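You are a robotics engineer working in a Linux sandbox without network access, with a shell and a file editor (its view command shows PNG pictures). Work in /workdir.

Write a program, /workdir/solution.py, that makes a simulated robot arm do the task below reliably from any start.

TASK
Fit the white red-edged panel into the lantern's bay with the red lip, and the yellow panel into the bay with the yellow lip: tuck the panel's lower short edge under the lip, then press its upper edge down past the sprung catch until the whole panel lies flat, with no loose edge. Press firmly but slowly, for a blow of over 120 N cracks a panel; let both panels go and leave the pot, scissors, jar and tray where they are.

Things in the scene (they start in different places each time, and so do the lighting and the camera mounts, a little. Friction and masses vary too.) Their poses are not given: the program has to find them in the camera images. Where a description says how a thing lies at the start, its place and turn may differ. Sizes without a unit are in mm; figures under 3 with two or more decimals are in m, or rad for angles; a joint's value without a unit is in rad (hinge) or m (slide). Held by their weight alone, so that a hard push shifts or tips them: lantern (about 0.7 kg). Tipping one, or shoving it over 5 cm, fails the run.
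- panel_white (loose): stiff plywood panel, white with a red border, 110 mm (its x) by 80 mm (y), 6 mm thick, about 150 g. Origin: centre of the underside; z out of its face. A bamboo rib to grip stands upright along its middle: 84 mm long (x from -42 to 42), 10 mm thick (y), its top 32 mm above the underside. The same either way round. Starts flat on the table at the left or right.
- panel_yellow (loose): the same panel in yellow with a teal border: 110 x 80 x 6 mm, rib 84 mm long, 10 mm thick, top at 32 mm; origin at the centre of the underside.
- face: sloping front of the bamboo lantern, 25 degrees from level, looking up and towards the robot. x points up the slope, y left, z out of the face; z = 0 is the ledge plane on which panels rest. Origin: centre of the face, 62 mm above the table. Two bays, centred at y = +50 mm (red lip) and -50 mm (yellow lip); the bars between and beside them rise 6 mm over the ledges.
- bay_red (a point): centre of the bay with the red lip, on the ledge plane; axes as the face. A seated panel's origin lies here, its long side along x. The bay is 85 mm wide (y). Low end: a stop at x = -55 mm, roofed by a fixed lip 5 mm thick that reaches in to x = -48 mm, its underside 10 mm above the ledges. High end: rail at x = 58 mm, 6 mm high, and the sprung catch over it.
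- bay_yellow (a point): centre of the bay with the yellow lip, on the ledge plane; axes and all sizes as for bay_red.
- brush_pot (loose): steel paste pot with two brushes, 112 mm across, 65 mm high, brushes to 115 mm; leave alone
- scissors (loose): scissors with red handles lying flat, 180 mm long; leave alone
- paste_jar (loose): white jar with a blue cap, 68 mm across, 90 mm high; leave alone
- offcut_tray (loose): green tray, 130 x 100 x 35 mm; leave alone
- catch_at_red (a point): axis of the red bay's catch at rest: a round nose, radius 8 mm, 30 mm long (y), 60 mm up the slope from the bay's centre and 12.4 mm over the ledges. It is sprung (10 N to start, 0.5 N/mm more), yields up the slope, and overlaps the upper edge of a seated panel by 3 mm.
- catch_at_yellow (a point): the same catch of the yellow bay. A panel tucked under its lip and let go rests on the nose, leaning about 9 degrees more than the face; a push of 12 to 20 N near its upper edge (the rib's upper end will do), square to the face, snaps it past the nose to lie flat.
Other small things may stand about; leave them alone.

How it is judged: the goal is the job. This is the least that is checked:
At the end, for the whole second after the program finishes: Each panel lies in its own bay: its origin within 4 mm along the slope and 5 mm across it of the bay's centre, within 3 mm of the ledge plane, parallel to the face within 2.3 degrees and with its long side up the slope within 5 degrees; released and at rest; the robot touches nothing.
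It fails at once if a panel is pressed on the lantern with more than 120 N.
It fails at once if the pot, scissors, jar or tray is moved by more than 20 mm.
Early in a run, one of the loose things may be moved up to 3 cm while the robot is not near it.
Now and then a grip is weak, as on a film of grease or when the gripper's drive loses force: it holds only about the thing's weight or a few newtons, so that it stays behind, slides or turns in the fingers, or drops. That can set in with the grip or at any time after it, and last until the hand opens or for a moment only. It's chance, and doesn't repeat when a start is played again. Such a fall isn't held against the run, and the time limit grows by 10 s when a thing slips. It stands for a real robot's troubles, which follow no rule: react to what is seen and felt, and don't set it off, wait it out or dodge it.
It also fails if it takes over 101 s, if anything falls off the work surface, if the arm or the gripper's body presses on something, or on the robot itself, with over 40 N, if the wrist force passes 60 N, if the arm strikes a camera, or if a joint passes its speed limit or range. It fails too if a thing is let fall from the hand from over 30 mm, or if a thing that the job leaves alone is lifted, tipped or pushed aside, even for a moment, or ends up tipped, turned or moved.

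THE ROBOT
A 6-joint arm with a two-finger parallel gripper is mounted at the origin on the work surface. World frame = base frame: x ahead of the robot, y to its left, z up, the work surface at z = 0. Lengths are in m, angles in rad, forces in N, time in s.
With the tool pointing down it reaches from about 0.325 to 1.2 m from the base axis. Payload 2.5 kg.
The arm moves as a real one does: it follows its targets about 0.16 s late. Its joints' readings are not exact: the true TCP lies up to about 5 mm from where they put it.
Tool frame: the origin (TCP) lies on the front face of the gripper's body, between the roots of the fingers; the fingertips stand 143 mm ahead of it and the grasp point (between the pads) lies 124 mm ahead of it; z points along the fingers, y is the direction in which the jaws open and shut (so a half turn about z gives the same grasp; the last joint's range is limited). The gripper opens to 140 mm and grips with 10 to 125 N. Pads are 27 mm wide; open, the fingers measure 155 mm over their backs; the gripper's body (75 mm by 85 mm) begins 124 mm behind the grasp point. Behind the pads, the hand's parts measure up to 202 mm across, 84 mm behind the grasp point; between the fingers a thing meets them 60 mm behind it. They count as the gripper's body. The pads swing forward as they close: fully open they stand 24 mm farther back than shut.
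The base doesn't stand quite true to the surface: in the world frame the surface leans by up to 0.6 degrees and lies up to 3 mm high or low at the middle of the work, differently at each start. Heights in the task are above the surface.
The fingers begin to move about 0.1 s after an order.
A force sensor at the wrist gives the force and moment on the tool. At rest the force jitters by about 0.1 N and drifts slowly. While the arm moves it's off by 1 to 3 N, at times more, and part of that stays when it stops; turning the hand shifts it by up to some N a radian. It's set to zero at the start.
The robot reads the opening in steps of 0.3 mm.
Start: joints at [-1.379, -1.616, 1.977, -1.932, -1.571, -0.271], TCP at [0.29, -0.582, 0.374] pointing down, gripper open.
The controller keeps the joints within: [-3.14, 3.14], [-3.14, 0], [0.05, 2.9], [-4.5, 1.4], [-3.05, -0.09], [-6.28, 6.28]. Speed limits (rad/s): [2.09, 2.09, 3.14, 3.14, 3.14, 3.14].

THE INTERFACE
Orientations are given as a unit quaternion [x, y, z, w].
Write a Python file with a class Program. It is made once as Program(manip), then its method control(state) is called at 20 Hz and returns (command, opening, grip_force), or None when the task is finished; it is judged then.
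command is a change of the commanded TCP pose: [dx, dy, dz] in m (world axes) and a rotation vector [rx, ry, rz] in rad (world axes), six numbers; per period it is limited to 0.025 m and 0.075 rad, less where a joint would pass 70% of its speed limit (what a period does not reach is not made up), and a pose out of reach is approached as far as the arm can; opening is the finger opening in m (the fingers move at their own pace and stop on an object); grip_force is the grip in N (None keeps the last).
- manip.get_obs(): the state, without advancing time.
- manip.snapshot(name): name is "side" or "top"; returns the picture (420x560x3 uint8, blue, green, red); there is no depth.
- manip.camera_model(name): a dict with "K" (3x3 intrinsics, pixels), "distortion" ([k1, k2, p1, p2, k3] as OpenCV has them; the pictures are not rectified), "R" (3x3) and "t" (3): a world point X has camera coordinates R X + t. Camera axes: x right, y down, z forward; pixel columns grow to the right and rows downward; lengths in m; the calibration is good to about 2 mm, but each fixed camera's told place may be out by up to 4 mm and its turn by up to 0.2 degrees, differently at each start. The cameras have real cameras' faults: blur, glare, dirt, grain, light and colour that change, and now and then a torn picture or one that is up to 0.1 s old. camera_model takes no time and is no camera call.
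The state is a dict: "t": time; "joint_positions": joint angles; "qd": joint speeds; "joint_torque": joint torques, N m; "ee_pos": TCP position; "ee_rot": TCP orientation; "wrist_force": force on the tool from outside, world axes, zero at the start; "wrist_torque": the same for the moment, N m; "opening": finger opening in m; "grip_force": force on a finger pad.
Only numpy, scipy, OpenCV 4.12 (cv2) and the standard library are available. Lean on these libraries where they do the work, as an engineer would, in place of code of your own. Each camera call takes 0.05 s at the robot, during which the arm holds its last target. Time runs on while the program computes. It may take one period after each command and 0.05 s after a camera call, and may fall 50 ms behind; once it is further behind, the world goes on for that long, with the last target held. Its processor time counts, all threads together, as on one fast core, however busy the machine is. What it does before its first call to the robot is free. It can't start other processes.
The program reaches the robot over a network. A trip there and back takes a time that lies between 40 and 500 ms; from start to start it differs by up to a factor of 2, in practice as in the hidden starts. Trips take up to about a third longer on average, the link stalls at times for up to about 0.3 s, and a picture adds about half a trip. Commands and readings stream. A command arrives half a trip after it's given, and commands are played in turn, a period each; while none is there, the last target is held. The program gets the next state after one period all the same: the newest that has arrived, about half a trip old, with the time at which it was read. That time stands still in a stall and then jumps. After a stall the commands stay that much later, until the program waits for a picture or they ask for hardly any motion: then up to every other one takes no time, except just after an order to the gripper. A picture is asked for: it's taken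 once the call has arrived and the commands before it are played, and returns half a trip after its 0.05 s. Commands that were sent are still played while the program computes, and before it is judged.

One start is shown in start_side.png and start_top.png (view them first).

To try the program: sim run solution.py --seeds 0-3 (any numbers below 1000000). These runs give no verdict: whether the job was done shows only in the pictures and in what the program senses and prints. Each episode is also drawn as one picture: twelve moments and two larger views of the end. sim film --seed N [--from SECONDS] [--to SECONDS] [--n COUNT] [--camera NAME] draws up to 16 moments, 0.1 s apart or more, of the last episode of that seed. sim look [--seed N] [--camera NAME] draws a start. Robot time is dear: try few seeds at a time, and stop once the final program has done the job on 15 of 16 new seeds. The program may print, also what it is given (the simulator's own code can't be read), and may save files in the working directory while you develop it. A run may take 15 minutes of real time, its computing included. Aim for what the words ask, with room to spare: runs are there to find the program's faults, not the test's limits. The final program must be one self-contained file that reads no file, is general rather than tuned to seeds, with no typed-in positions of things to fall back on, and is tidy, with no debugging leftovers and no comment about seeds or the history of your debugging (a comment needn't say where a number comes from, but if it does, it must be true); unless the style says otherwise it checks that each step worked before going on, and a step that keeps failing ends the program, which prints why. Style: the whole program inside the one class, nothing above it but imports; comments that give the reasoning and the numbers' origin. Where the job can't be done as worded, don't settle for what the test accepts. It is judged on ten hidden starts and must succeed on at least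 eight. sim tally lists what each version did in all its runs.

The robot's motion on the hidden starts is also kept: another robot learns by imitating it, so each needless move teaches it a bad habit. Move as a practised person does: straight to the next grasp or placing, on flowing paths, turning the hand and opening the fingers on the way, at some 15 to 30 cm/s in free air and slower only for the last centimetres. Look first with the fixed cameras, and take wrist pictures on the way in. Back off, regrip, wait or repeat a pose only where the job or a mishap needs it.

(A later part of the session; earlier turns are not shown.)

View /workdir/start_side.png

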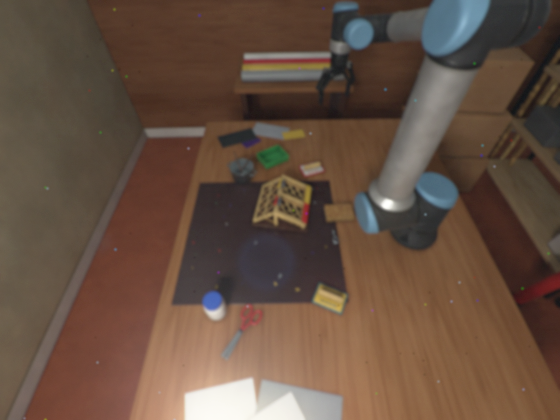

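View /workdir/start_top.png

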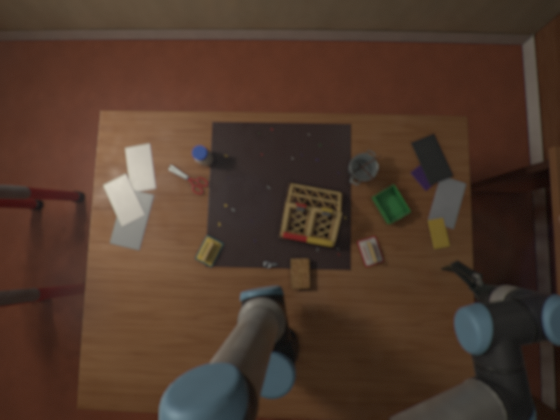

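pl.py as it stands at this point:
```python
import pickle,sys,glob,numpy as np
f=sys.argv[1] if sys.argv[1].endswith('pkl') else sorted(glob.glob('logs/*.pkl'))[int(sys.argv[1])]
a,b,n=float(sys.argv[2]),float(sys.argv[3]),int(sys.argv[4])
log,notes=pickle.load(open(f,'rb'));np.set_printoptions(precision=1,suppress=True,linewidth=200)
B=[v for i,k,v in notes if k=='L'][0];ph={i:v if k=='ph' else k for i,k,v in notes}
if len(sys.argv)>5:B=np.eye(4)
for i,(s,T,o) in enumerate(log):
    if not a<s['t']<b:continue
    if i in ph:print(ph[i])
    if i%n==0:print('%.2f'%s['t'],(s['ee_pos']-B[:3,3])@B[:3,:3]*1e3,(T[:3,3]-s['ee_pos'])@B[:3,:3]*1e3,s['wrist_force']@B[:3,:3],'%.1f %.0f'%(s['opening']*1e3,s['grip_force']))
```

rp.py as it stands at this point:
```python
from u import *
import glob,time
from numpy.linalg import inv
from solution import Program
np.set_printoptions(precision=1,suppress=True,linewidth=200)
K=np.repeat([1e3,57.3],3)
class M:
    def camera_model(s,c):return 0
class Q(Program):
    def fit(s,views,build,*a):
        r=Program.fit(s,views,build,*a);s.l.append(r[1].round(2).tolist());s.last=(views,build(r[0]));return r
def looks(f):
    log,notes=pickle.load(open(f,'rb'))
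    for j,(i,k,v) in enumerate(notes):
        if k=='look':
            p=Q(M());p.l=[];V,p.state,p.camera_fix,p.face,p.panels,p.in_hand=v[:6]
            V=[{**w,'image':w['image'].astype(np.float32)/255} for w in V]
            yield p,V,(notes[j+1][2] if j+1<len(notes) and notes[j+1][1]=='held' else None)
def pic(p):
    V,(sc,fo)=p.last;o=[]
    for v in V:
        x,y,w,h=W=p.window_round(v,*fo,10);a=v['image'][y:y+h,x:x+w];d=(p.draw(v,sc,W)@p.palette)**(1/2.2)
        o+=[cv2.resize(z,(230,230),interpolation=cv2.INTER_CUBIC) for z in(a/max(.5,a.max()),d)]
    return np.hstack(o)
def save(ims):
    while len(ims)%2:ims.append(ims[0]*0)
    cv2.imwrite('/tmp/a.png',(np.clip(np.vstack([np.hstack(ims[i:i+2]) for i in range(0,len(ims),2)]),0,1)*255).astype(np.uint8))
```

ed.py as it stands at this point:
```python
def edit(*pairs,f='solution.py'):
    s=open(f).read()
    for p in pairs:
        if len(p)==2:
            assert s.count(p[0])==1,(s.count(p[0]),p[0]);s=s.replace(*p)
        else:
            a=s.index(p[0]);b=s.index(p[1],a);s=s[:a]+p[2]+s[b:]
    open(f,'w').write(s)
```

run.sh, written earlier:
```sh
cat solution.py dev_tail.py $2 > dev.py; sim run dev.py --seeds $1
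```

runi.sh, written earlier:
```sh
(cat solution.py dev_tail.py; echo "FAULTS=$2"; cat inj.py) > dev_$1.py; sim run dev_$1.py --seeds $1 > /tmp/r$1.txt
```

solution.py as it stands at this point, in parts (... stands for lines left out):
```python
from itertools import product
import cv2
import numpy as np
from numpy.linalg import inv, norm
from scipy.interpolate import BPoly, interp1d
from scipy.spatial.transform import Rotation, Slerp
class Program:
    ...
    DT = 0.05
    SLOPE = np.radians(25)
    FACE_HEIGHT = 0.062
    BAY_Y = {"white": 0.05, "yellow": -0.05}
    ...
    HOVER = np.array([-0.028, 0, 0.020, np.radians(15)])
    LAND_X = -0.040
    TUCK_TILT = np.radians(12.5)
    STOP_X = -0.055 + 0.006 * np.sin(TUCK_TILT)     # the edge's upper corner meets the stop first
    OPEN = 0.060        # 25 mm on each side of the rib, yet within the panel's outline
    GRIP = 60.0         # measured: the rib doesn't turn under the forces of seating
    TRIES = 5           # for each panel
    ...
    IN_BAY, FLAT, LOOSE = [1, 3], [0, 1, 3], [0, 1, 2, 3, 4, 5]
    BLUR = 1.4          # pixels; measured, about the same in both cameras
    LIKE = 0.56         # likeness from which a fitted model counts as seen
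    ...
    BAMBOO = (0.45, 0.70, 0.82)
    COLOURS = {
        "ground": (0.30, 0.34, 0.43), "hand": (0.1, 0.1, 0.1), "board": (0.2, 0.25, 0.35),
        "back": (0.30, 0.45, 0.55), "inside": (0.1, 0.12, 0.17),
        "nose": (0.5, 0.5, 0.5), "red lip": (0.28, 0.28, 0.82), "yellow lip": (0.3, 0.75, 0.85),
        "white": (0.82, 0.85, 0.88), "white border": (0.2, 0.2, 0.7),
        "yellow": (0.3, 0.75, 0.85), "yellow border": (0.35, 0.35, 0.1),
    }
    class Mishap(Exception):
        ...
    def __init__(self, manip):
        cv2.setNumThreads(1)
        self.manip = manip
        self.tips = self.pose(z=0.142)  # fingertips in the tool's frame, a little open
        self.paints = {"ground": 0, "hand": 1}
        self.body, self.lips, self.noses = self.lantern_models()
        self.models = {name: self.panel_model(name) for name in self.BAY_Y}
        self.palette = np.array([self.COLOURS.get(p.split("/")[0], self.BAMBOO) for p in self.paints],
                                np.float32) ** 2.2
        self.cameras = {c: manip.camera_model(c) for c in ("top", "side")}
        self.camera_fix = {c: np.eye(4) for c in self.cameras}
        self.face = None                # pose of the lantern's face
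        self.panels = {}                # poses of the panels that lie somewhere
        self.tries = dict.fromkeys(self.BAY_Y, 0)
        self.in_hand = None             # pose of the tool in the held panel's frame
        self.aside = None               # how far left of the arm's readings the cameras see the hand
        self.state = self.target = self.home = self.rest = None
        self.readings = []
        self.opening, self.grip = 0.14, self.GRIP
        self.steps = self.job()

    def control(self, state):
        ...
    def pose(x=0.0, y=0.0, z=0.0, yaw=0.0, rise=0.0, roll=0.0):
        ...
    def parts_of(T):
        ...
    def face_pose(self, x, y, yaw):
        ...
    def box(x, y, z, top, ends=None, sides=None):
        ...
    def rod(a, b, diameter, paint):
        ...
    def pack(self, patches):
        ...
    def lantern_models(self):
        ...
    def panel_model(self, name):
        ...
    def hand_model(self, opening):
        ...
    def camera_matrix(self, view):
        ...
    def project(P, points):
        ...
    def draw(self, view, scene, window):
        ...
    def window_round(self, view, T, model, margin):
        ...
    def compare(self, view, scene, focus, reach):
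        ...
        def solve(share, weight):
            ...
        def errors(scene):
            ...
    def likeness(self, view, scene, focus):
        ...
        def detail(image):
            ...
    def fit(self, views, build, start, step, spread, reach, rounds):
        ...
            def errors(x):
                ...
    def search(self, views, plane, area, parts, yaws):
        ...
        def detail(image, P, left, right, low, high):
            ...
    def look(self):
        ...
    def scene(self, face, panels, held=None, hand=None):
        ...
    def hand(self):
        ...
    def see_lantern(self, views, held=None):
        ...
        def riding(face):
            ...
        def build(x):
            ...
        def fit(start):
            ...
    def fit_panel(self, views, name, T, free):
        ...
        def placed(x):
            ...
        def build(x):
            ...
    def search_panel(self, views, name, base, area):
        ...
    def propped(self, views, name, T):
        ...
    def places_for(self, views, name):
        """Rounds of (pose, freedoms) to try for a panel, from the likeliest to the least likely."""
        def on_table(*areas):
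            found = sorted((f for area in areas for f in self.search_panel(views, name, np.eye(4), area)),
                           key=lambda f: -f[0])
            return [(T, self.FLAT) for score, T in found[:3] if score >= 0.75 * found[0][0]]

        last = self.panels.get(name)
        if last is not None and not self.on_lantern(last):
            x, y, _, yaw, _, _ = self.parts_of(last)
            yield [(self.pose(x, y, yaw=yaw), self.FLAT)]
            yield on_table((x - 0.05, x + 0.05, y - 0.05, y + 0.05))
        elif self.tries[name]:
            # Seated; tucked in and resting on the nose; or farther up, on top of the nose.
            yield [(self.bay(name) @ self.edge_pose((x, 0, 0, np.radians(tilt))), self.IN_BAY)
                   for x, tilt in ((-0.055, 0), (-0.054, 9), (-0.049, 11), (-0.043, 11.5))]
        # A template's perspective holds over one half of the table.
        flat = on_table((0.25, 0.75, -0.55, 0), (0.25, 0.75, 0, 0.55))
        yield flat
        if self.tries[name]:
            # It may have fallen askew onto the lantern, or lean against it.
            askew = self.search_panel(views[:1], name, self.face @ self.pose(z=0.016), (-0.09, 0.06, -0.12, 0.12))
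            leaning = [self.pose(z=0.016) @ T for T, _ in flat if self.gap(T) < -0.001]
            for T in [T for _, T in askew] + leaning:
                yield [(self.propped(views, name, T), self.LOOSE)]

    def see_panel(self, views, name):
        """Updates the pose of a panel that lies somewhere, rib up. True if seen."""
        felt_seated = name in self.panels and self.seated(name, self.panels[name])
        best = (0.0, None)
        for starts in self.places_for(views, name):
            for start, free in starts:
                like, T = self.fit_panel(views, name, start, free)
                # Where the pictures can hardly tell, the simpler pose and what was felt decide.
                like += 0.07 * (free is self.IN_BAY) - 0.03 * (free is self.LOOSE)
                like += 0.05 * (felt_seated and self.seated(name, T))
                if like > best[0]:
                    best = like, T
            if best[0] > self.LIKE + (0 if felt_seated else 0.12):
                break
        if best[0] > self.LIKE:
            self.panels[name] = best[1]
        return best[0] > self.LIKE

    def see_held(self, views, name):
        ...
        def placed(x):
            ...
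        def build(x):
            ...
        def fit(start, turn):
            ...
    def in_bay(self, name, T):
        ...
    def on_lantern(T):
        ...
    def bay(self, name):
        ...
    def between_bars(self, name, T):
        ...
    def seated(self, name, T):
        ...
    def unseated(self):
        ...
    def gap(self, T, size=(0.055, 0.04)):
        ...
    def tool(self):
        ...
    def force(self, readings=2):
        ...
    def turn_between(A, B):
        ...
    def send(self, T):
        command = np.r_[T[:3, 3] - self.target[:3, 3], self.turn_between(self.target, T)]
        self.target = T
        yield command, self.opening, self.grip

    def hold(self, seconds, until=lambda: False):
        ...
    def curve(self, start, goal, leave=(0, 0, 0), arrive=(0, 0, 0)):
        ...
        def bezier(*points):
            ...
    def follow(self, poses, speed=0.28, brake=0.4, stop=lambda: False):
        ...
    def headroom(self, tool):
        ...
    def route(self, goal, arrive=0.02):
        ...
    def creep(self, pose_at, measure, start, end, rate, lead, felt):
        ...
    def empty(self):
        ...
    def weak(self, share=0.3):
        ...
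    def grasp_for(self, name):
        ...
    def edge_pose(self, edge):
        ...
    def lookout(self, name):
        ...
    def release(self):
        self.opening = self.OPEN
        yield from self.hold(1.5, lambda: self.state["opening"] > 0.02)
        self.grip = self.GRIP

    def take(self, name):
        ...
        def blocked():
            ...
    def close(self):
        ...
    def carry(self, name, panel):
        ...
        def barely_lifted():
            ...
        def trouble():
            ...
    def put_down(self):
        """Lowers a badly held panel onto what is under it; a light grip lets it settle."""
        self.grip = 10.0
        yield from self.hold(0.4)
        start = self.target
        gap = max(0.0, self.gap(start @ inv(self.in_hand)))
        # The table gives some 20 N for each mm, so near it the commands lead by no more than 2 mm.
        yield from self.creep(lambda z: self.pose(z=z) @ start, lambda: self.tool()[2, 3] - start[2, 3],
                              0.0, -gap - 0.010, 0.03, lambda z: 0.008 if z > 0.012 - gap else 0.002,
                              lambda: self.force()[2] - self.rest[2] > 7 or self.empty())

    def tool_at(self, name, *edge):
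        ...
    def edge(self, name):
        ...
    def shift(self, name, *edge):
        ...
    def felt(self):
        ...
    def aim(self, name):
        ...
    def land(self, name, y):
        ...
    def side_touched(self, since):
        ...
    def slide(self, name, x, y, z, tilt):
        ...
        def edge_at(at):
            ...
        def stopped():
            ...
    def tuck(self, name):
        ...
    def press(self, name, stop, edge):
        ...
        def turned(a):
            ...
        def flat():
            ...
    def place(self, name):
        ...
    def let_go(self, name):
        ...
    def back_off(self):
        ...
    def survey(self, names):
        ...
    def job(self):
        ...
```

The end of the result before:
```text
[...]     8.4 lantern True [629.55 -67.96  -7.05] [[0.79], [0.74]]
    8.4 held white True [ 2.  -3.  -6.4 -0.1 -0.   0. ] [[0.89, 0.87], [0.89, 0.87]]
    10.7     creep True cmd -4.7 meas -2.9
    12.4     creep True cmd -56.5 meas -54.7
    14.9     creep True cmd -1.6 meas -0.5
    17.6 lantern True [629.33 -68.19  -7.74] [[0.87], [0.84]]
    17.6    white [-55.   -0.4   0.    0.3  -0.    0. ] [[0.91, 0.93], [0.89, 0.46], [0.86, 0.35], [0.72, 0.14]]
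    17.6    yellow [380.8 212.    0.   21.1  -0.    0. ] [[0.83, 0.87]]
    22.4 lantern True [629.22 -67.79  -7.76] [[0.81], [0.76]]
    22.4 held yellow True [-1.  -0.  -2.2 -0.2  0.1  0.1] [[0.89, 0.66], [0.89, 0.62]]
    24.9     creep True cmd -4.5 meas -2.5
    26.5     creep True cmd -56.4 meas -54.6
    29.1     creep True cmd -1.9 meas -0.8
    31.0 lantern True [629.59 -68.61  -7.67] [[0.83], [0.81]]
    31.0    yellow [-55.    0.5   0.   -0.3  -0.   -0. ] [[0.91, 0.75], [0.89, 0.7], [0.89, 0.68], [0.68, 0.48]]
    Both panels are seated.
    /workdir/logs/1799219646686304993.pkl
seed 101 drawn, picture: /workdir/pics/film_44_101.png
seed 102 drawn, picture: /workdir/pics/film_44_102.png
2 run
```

```bash
cd /workdir && cat >> inj.py <<'E'
    moved=False
    def survey(s,names):
        r=yield from _D.survey(s,names)
        if not s.moved:
            s.moved=True
            for n,f in zip(s.BAY_Y,FAULTS):
                if len(f)>2 and f[-2]=='moved': a=f[-1];s.panels[n]=s.pose(.03*np.cos(a),.03*np.sin(a))@s.panels[n]@s.pose(yaw=.15)
        return r
    def follow(s,poses,*a,**k):
        f=s.fault()
        if f[0]=='abort' and s.phase=='carry' and not s.used and 'stop' in k:
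            s.used=True;n0=s.n
            yield from _D.follow(s,poses,stop=lambda:s.n>n0+f[1]);raise s.Mishap('INJECTED')
        return (yield from _D.follow(s,poses,*a,**k))
E
sh runi.sh 30 "[('abort',7,'moved',0.3),('none',0,'moved',2.0)]" & sh runi.sh 31 "[('none',0,'moved',4.4),('abort',13,'moved',3.3)]"; wait; grep -v 'lantern True' /tmp/r30.txt /tmp/r31.txt -h
```

```text
seed 30: ran (46.13 s, 6.0 s of it while the program computed)
  peaks (forces smoothed over 0.04 s; joint_speed as a share of its limit): {'wrist_N': 30.16, 'joint_speed': 0.48}
  printed:
    0.7    white [385.8 228.7   0.   22.5  -0.    0. ] [[0.82, 0.93]]
    0.7    yellow [ 528.9 -373.9    0.   127.9   -0.     0. ] [[0.78, 0.67]]
    4.3    yellow [ 508.6 -355.5    0.   127.7   -0.     0. ] [[0.26, 0.69], [0.74], [0.14, 0.74], [0.74], [0.29, 0.34], [0.15, 0.73], [0.74]]
    The yellow panel, try 1: INJECTED.
    7.6 let go 0.006666 61.036309003829956
    9.1     creep True cmd -2.9 meas -0.9
    11.3    yellow [ 506.4 -357.9    0.   126.6   -0.     0. ] [[0.53, 0.7], [0.53, 0.71], [0.52, 0.71], [0.22, 0.29], [0.3, 0.29], [0.26, 0.27], [0.37, 0.39]]
    17.4 held yellow True [-4.1 -3.9  0.9 -0.1  0.   0.1] [[0.91, 0.87], [0.9, 0.88]]
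    20.1     creep True cmd -2.1 meas -0.1
    20.1 land ('yellow', 0.0) 0.0007141071639458816
    22.3     creep True cmd -57.7 meas -55.8
    25.4     creep True cmd -1.2 meas -0.1
    28.8    yellow [-55.    0.4  -0.    0.4  -0.   -0. ] [[0.89, 0.81], [0.91, 0.66], [0.91, 0.65], [0.7, 0.52]]
    28.8    white [387.7 225.8   0.   23.   -0.    0. ] [[0.71, -0.09], [0.85]]
    33.9 held white True [-0.5 -0.3 -4.5  0.   0.1  0. ] [[0.94, 0.85], [0.93, 0.84]]
    36.5     creep True cmd -4.1 meas -2.1
    36.5 land ('white', 0.0) -0.0012527187234369708
    38.3     creep True cmd -56.4 meas -54.7
    41.8     creep True cmd -1.6 meas -0.4
    44.1    white [-55.   -0.4  -0.    0.2  -0.    0. ] [[0.94, 0.89], [0.86, 0.46], [0.83, 0.39], [0.72, 0.38]]
    Both panels are seated.
    /workdir/logs/1799219769056650451.pkl
seed 30 drawn, picture: /workdir/pics/film_46_30.png
1 run
seed 31: ran (42.53 s, 3.74 s of it while the program computed)
  peaks (forces smoothed over 0.04 s; joint_speed as a share of its limit): {'wrist_N': 14.63, 'joint_speed': 0.52}
  printed:
    0.4    white [ 489.6 -256.7    0.    45.5   -0.     0. ] [[0.87, 0.87]]
    0.4    yellow [459.7 297.4   0.  117.5  -0.    0. ] [[0.75, 0.32], [0.75]]
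    4.1    white [ 490.1 -256.     0.    45.7   -0.     0. ] [[0.36, 0.26], [0.8, 0.92]]
    8.5 held white True [-0.  -4.9 -5.2 -0.1  0.  -0. ] [[0.89, 0.9], [0.89, 0.9]]
    11.0     creep True cmd -4.8 meas -3.0
    11.0 land ('white', 0.0) -0.0022298031628877842
    12.8     creep True cmd -57.6 meas -55.7
    15.3     creep True cmd -1.6 meas -0.5
    17.9    white [-55.   -0.    0.    0.3  -0.   -0. ] [[0.87, 0.79], [0.84, 0.44], [0.83, 0.34], [0.72, 0.26]]
    17.9    yellow [467.5 312.7   0.  118.7  -0.    0. ] [[0.35, 0.41], [0.8, 0.86]]
    The yellow panel, try 1: INJECTED.
    21.1 let go 0.006666 60.84150552749634
    26.5     creep True cmd -49.3 meas -47.6
    28.3    yellow [474.3 284.2   0.  -57.1  -0.    0. ] [[0.82, 0.87]]
    33.0 held yellow True [-5.9  0.8 -0.8 -0.1 -0.1 -0. ] [[0.85, 0.95], [0.85, 0.95]]
    35.0     creep True cmd -3.2 meas -1.4
    35.0 land ('yellow', 0.0) -0.0007465308037426346
    36.7     creep True cmd -57.5 meas -55.7
    38.8     creep True cmd -0.6 meas 0.5
    40.7    yellow [-55.    1.6   0.    0.7  -0.    0. ] [[0.81, 0.76], [0.84, 0.66], [0.84, 0.66], [0.63, 0.56]]
    Both panels are seated.
    /workdir/logs/1799219769056586229.pkl
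seed 31 drawn, picture: /workdir/pics/film_45_31.png
1 run
```

```bash
cd /workdir && python3 pl.py logs/1799219769056650451.pkl 7.4 9.9 2 w; cat > t12.py <<'E'
from rp import *
import sys
o=[]
for f,idx,n in [('logs/1799219769056650451.pkl',(0,1,2),'yellow'),('logs/1799219769056586229.pkl',(0,3),'yellow')]:
  for i,(p,V,_) in enumerate(looks(f)):
    if i not in idx: continue
    p.see_lantern(V);p.see_panel(V,n);T=p.panels[n];print(p.parts_of(T)*K,p.l)
    r=[]
    for v in V:
        sc=p.scene(p.face,p.panels);x,y,w,h=W=p.window_round(v,T,p.models[n],25);a=v['image'][y:y+h,x:x+w];d=(p.draw(v,sc,W)@p.palette)**(1/2.2)
        r+=[cv2.resize(z,(260,260),interpolation=cv2.INTER_CUBIC) for z in(a,d)]
    o.append(np.vstack(r))
cv2.imwrite('/tmp/a.png',(np.clip(np.hstack(o),0,1)*255).astype(np.uint8))
E
python3 t12.py
```

View /tmp/a.png

```text
7.43 [ 512.5 -360.5  159.3] [-1.4  4.3 30.7] [-0.5  0.2  4.6] 6.7 62
7.54 [ 512.4 -360.4  159.4] [-4.8 16.2 49.1] [-0.3 -0.4 -1.3] 6.7 61
letgo
7.64 [ 512.2 -360.1  161.7] [-4.1 14.5 42.6] [-0.7  0.1 -2.6] 6.7 61
7.74 [ 512.1 -359.7  169.1] [-3.1 10.8 25.2] [-0.6 -0.6 -3.3] 6.7 61
7.84 [ 511.4 -357.4  182.1] [-1.1  3.8 -2. ] [ 0.5 -1.8 -2.1] 6.7 61
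7.95 [ 509.5 -350.2  198.4] [  1.9  -7.1 -29.6] [-1.6  1.   0.8] 6.7 61
8.06 [ 508.6 -347.   202.6] [  3.5 -12.6 -40.8] [-0.7  0.3  0.1] 6.7 61
8.15 [ 508.9 -348.3  197.2] [  3.3 -11.8 -37. ] [-0.6 -0.3  0.4] 6.7 61
8.25 [ 509.8 -351.8  186.1] [  2.4  -8.4 -25.9] [-0.6 -0.5 -1.5] 6.7 61
8.35 [ 510.8 -355.4  174.6] [  1.4  -4.8 -14.4] [-0.6 -0.5 -1.7] 6.7 61
8.45 [ 511.6 -358.1  166. ] [ 0.7 -2.  -5.8] [-0.1 -0.3 -2. ] 6.7 61
creep
8.53 [ 511.9 -359.3  162.2] [ 0.3 -0.8 -2. ] [-0.4 -0.3 -2.2] 6.7 61
8.62 [ 512.1 -359.8  160.7] [ 0.2 -0.3 -2. ] [-0.6 -0.1 -1.8] 6.7 61
8.74 [ 512.1 -360.1  160.2] [ 0.1 -0.1 -2. ] [-0.5 -0.1 -1.6] 6.7 61
8.84 [ 512.2 -360.1  160.1] [ 0.1 -0.1 -2. ] [-0.7 -0.3 -1.8] 6.7 61
8.95 [ 512.2 -360.1  159.9] [ 0. -0. -2.] [-0.2 -0.1 -1.6] 6.7 61
9.05 [ 512.3 -360.2  159.3] [-0.1  0.  -2. ] [-2.1  1.4 10.3] 6.7 62
release
9.12 [ 512.5 -360.5  159.2] [-0.3  0.3 -2. ] [-2.8  2.6 15.1] 6.7 63
9.24 [ 512.7 -360.7  159.2] [-0.4  0.5 -1.9] [-3.1  3.4 19.4] 6.7 63
9.35 [ 512.8 -360.8  159.1] [-0.5  0.6 -1.9] [-3.9  4.  24.2] 6.7 64
9.45 [ 512.9 -361.   159.1] [-0.7  0.8 -1.8] [-4.9  5.2 30.9] 6.7 64
9.55 [ 512.4 -360.3  157.7] [-0.1  0.2  1. ] [-0.8 -0.5 -0.7] 27.0 0
9.65 [ 512.2 -360.2  157.3] [-0.1 -0.   8.9] [-0.6 -0.2  0. ] 51.8 0
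9.74 [ 512.2 -360.2  157.3] [-1.2 -0.  22.4] [-0.7  0.   0.1] 60.0 0
9.85 [ 512.2 -360.2  157.3] [-7.1 -0.  40.6] [-0.5 -0.4 -0.1] 60.0 0
[ 528.9 -373.9    0.   127.9   -0.     0. ] [[0.78], [0.76], [0.78, 0.67]]
[ 508.6 -355.5    0.   127.7   -0.     0. ] [[0.77], [0.76], [0.26, 0.69], [0.74], [0.14, 0.74], [0.74], [0.29, 0.34], [0.15, 0.73], [0.74]]
[ 506.4 -357.9    0.   126.6   -0.     0. ] [[0.77], [0.74], [0.53, 0.7], [0.53, 0.71], [0.52, 0.71], [0.22, 0.29]]
[459.7 297.4   0.  117.5  -0.    0. ] [[0.85], [0.77], [0.75, 0.32], [0.75]]
[467.5 312.7   0.  118.7  -0.    0. ] [[0.83], [0.83], [0.35, 0.41], [0.8, 0.86]]
```

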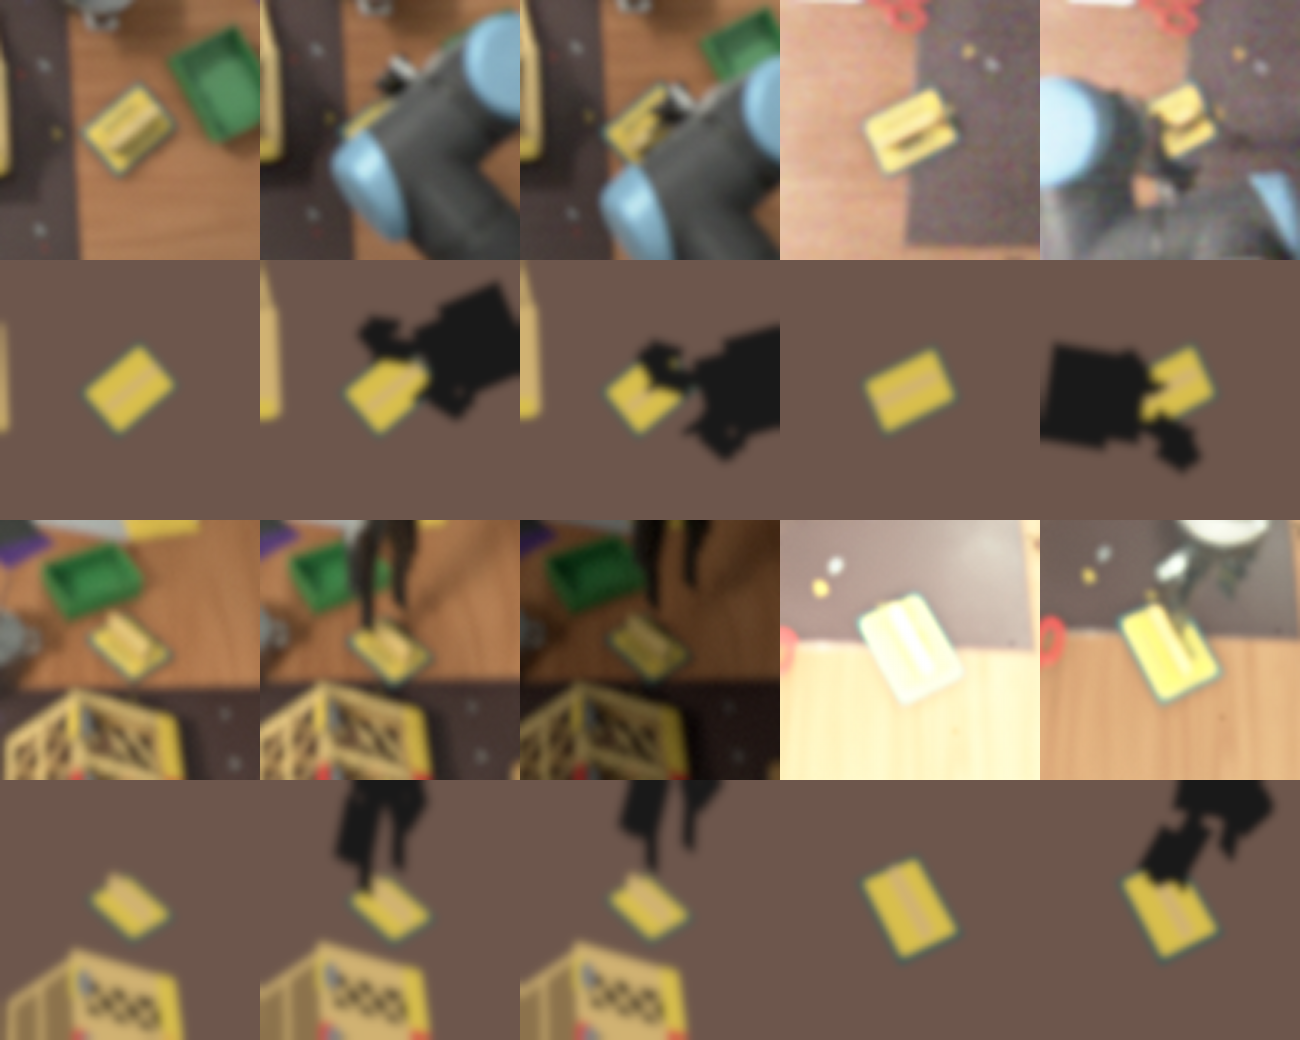

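```bash
cd /workdir && python3 - <<'E'
from ed import edit
edit(
('''        felt_seated = name in self.panels and self.seated(name, self.panels[name])
''','''        last = self.panels.get(name)
        felt_seated = last is not None and self.seated(name, last)
'''),
('''                # Where the pictures can hardly tell, the simpler pose and what was felt decide.
                like += 0.07 * (free is self.IN_BAY) - 0.03 * (free is self.LOOSE)
''','''                # Where the pictures can hardly tell, the simpler pose and what was known before decide.
                stayed = free is self.FLAT and last is not None and norm((T - last)[:3, 3]) < 0.04
                like += 0.07 * (stayed or free is self.IN_BAY) - 0.03 * (free is self.LOOSE)
'''),
('''        """Lowers a badly held panel onto what is under it; a light grip lets it settle."""
        self.grip = 10.0
''','''        """Lowers a badly held panel onto what is under it."""
'''),
("# The table gives some 20 N for each mm, so near it the commands lead by no more than 2 mm.",
 "# 2 mm into the table make 30 N (measured), so near it the commands lead by no more than that."),
('''self.rest[2] > 7 or self.empty())
''','''self.rest[2] > 7 or self.empty())
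        yield from self.send(self.tool())
'''),
("        self.opening, self.grip = 0.14, self.GRIP\n","        self.opening = 0.14\n"),
("yield command, self.opening, self.grip","yield command, self.opening, self.GRIP"),
("        self.grip = self.GRIP\n",""),
)
E
grep -n "self\.grip" solution.py; awk 'length>115' solution.py; sim run solution.py --seeds 200-203
```

```text
seed 200: ran (35.38 s, 3.57 s of it while the program computed)
  peaks (forces smoothed over 0.04 s; joint_speed as a share of its limit): {'wrist_N': 13.57, 'joint_speed': 0.33}
  printed:
    Both panels are seated.
seed 201: ran (37.17 s, 4.33 s of it while the program computed)
  peaks (forces smoothed over 0.04 s; joint_speed as a share of its limit): {'wrist_N': 15.2, 'joint_speed': 0.35}
  printed:
    Both panels are seated.
seed 202: ran (35.93 s, 3.58 s of it while the program computed)
  peaks (forces smoothed over 0.04 s; joint_speed as a share of its limit): {'wrist_N': 15.39, 'joint_speed': 0.5}
  printed:
    Both panels are seated.
seed 203: ran (32.7 s, 3.37 s of it while the program computed)
  peaks (forces smoothed over 0.04 s; joint_speed as a share of its limit): {'wrist_N': 14.39, 'joint_speed': 0.5}
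  printed:
    Both panels are seated.
seed 200 drawn, picture: /workdir/pics/film_50_200.png
seed 201 drawn, picture: /workdir/pics/film_50_201.png
seed 202 drawn, picture: /workdir/pics/film_50_202.png
seed 203 drawn, picture: /workdir/pics/film_50_203.png
4 run
```

```bash
cd /workdir && cat > ends.py <<'E'
import cv2,numpy as np,sys,glob,os
o=[]
for s in sys.argv[1:]:
    a=cv2.imread(max(glob.glob(f'pics/film_*_{s}.png'),key=os.path.getmtime));t,d=a[675:,:600],a[675:,600:]
    t=cv2.resize(t[140:280,230:370],(440,440),interpolation=cv2.INTER_LANCZOS4);d=cv2.resize(d[175:315,210:350],(440,440),interpolation=cv2.INTER_LANCZOS4)
    cv2.putText(t,s,(5,25),0,.8,(255,255,255),2);o.append(np.vstack([t,d]))
cv2.imwrite('/tmp/e.png',np.hstack(o))
E
python3 ends.py 200 201 202 203
```

View /tmp/e.png

View /workdir/pics/film_50_201.png

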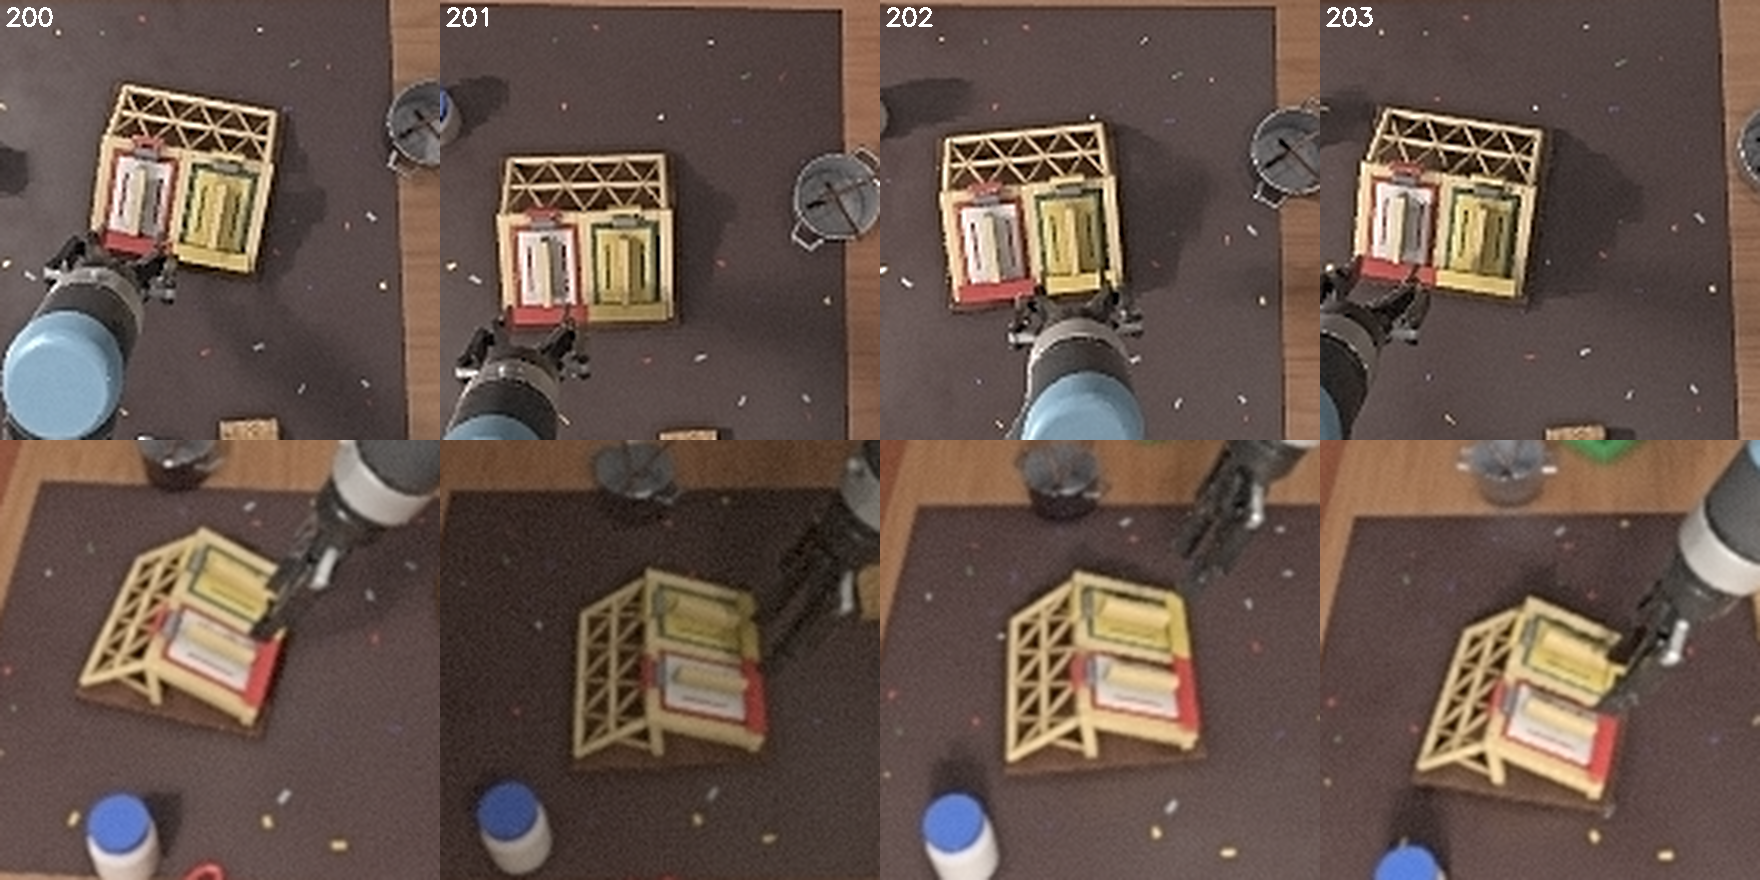

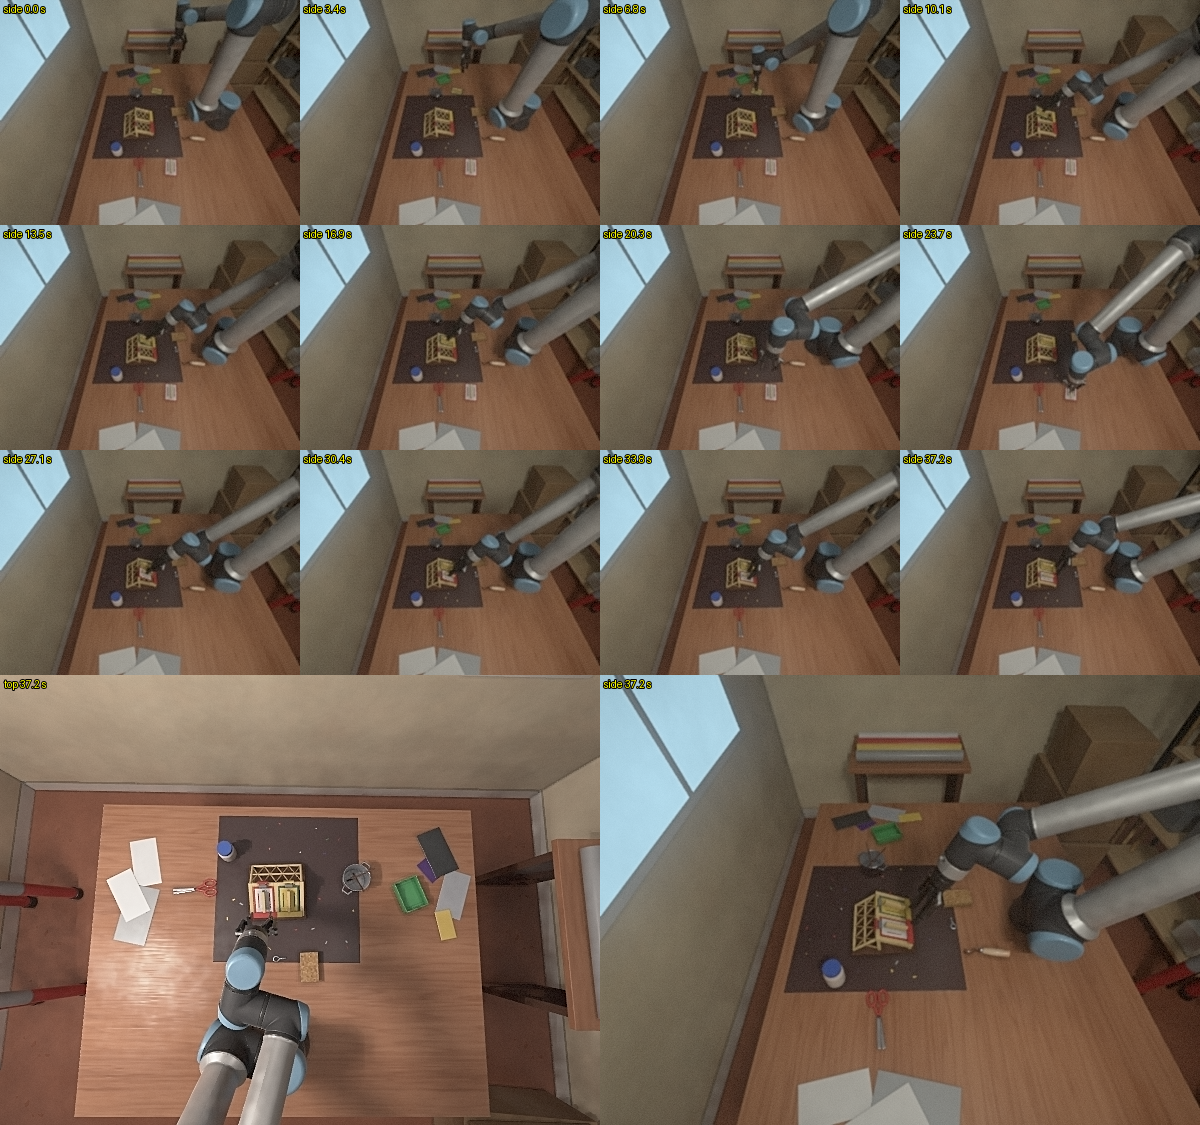

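```bash
cd /workdir && sim run solution.py --seeds 204-209 | grep -v drawn; python3 ends.py 204 205 206 207 208 209; python3 -c "
import cv2;a=cv2.imread('/tmp/e.png');cv2.imwrite('/tmp/e.png',cv2.resize(a,None,fx=.75,fy=.75,interpolation=cv2.INTER_AREA))"
```

View /tmp/e.png

```text
seed 204: ran (32.01 s, 3.9 s of it while the program computed)
  peaks (forces smoothed over 0.04 s; joint_speed as a share of its limit): {'wrist_N': 14.67, 'joint_speed': 0.55}
  printed:
    Both panels are seated.
seed 205: ran (45.78 s, 8.07 s of it while the program computed)
  peaks (forces smoothed over 0.04 s; joint_speed as a share of its limit): {'wrist_N': 14.23, 'joint_speed': 0.42}
  printed:
    Both panels are seated.
seed 206: ran (34.3 s, 3.52 s of it while the program computed)
  peaks (forces smoothed over 0.04 s; joint_speed as a share of its limit): {'wrist_N': 14.35, 'joint_speed': 0.33}
  printed:
    Both panels are seated.
seed 207: ran (43.81 s, 4.33 s of it while the program computed)
  peaks (forces smoothed over 0.04 s; joint_speed as a share of its limit): {'wrist_N': 36.62, 'joint_speed': 0.37}
  printed:
    The yellow panel, try 2: it jammed on the catch.
    Both panels are seated.
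seed 208: ran (32.83 s, 4.03 s of it while the program computed)
  peaks (forces smoothed over 0.04 s; joint_speed as a share of its limit): {'wrist_N': 14.13, 'joint_speed': 0.54}
  printed:
    Both panels are seated.
seed 209: ran (38.1 s, 3.3 s of it while the program computed)
  peaks (forces smoothed over 0.04 s; joint_speed as a share of its limit): {'wrist_N': 15.4, 'joint_speed': 0.35}
  printed:
    Both panels are seated.
6 run
```

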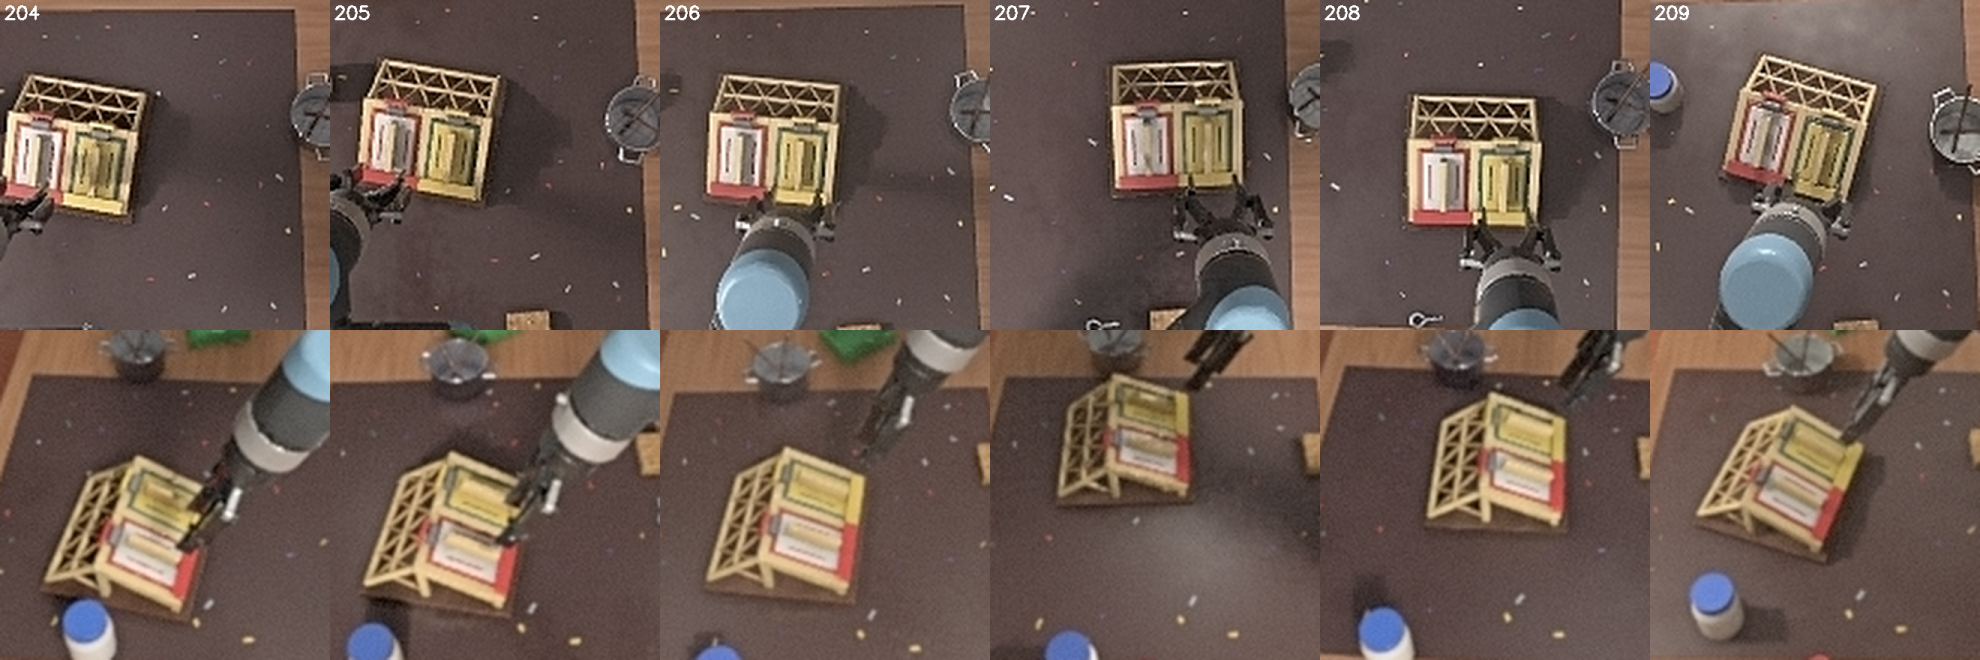

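```bash
cd /workdir && cp pics/film_*_205.png /tmp/f205.png; cp pics/film_*_207.png /tmp/f207.png; sh run.sh 205,207
```

View /tmp/f205.png

```text
seed 205: ran (45.23 s, 6.38 s of it while the program computed)
  peaks (forces smoothed over 0.04 s; joint_speed as a share of its limit): {'wrist_N': 15.39, 'joint_speed': 0.42}
  printed:
    0.6 lantern True [633.53  85.39 -10.85] [[0.83], [0.79]]
    0.6    white [464.8 328.    0.  132.2  -0.    0. ] [[0.85, 0.69]]
    0.6    yellow [ 445.8 -366.     0.    -7.1   -0.     0. ] [[0.77, 0.74]]
    4.4 lantern True [633.4   85.28 -10.79] [[0.83], [0.83]]
    4.4    yellow NOT SEEN [[0.18, 0.5], [0.18, 0.51], [0.31, 0.12], [0.19, 0.52], [0.04, -0.12]]
    6.0 lantern True [633.38  85.26 -10.8 ] [[0.83], [0.79]]
    6.0    yellow NOT SEEN [[0.24, 0.49], [0.24, 0.48], [0.17, 0.22], [0.3, 0.04], [0.0, 0.0], [-0.1, -0.13]]
    10.2 lantern True [633.42  85.16 -10.79] [[0.83], [0.79]]
    10.2    yellow [ 436.  -342.2    0.    -7.    -0.     0. ] [[-0.04, 0.19], [0.78, 0.74]]
    18.2 lantern True [633.21  85.33 -10.68] [[0.77], [0.8]]
    18.2 held yellow True [ 0.2 -0.2 -3.4 -0.1  0.  -0. ] [[0.89, 0.9], [0.89, 0.91]]
    21.0     creep True cmd -4.6 meas -2.4
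    22.9     creep True cmd -56.8 meas -54.9
    26.3     creep True cmd -1.8 meas -0.6
    29.2 lantern True [634.72  85.05 -10.72] [[0.82], [0.83]]
    29.2    yellow [-55.    1.7   0.   -0.8  -0.    0. ] [[0.89, 0.85], [0.86, 0.61], [0.89, 0.59], [0.74, 0.39]]
    29.2    white [465.1 327.6   0.  133.3  -0.    0. ] [[0.86, 0.77]]
    33.8 lantern True [635.06  85.44 -10.64] [[0.81], [0.73]]
    33.8 held white True [-2.3  0.6 -2.9 -0.  -0.   0. ] [[0.88, 0.8], [0.88, 0.81]]
    36.3     creep True cmd -4.9 meas -2.9
    38.1     creep True cmd -56.1 meas -54.5
    41.0     creep True cmd -1.5 meas -0.4
    43.2 lantern True [636.17  85.39 -11.21] [[0.82], [0.74]]
    43.2    white [-55.    0.2  -0.    0.3  -0.   -0. ] [[0.89, 0.42], [0.87, 0.25], [0.86, 0.17], [0.79, -0.02]]
    Both panels are seated.
    /workdir/logs/1799220310571680806.pkl
seed 207: ran (51.13 s, 4.88 s of it while the program computed)
  peaks (forces smoothed over 0.04 s; joint_speed as a share of its limit): {'wrist_N': 33.35, 'joint_speed': 0.37}
  printed:
    0.7 lantern True [628.66 -96.65   3.  ] [[0.85], [0.69]]
    0.7    white [ 476.5 -311.5    0.   143.6   -0.     0. ] [[0.94, 0.78]]
    0.7    yellow [375.8 407.    0.  142.4  -0.    0. ] [[0.8, 0.72]]
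    4.5 lantern True [629.   -96.78   2.83] [[0.83], [0.66]]
    4.5    white [ 475.6 -311.8    0.   142.9   -0.     0. ] [[0.6, 0.81]]
    10.1 lantern True [629.17 -96.34   2.75] [[0.79], [0.61]]
    10.1 held white True [-0.5 -0.5  3.8  0.  -0.   0. ] [[0.9, 0.74], [0.9, 0.74]]
    12.3     creep True cmd -0.8 meas 1.2
    13.9     creep True cmd -55.3 meas -53.4
    16.8     creep True cmd -1.0 meas 0.2
    20.4 lantern True [628.13 -97.03   2.67] [[0.82], [0.65]]
    20.4    white [-55.   -1.1   0.    1.1  -0.    0. ] [[0.91, 0.88], [0.86, 0.6], [0.85, 0.53], [0.72, 0.44]]
    20.4    yellow [376.9 406.1   0.  143.5  -0.    0. ] [[0.74, 0.74]]
    26.3 lantern True [628.9  -94.71   2.3 ] [[0.76], [0.55]]
    26.3 held yellow True [-5.1  0.8  4.   0.2 -0.1  0.1] [[0.89, 0.65], [0.9, 0.46], [0.89, 0.66]]
    29.8     creep True cmd -3.0 meas -1.1
    31.0     creep True cmd -52.9 meas -51.3
    The yellow panel, try 1: the grip is too weak to press.
    31.0 let go 0.008787 22.955607175827026
    33.3 lantern True [629.22 -95.22   2.4 ] [[0.82], [0.57]]
    33.3    yellow [-54.    0.5  -0.    0.2   9.   -0. ] [[0.72, 0.03], [0.87, 0.4], [0.74, 0.34], [0.43, 0.19]]
    36.9     creep True cmd -55.7 meas -53.8
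    39.8     creep True cmd -2.4 meas -1.2
    41.9 lantern True [629.18 -96.51   2.33] [[0.82], [0.6]]
    41.9    yellow [-49.    2.9  -0.    0.1  11.   -0. ] [[0.88, 0.4], [0.88, 0.51], [0.88, 0.59], [0.69, 0.54]]
    45.4     creep True cmd -53.0 meas -50.1
    The yellow panel, try 3: it jammed on the catch.
    46.8 let go 0.005757 62.80820292208773
    49.2 lantern True [630.84 -95.76   2.31] [[0.81], [0.63]]
    49.2    yellow [-55.    0.9  -0.    0.   -0.   -0. ] [[0.88, 0.37], [0.86, 0.36], [0.87, 0.38], [0.68, 0.35]]
    Both panels are seated.
    /workdir/logs/1799220310552164151.pkl
seed 205 drawn, picture: /workdir/pics/film_58_205.png
seed 207 drawn, picture: /workdir/pics/film_58_207.png
2 run
```

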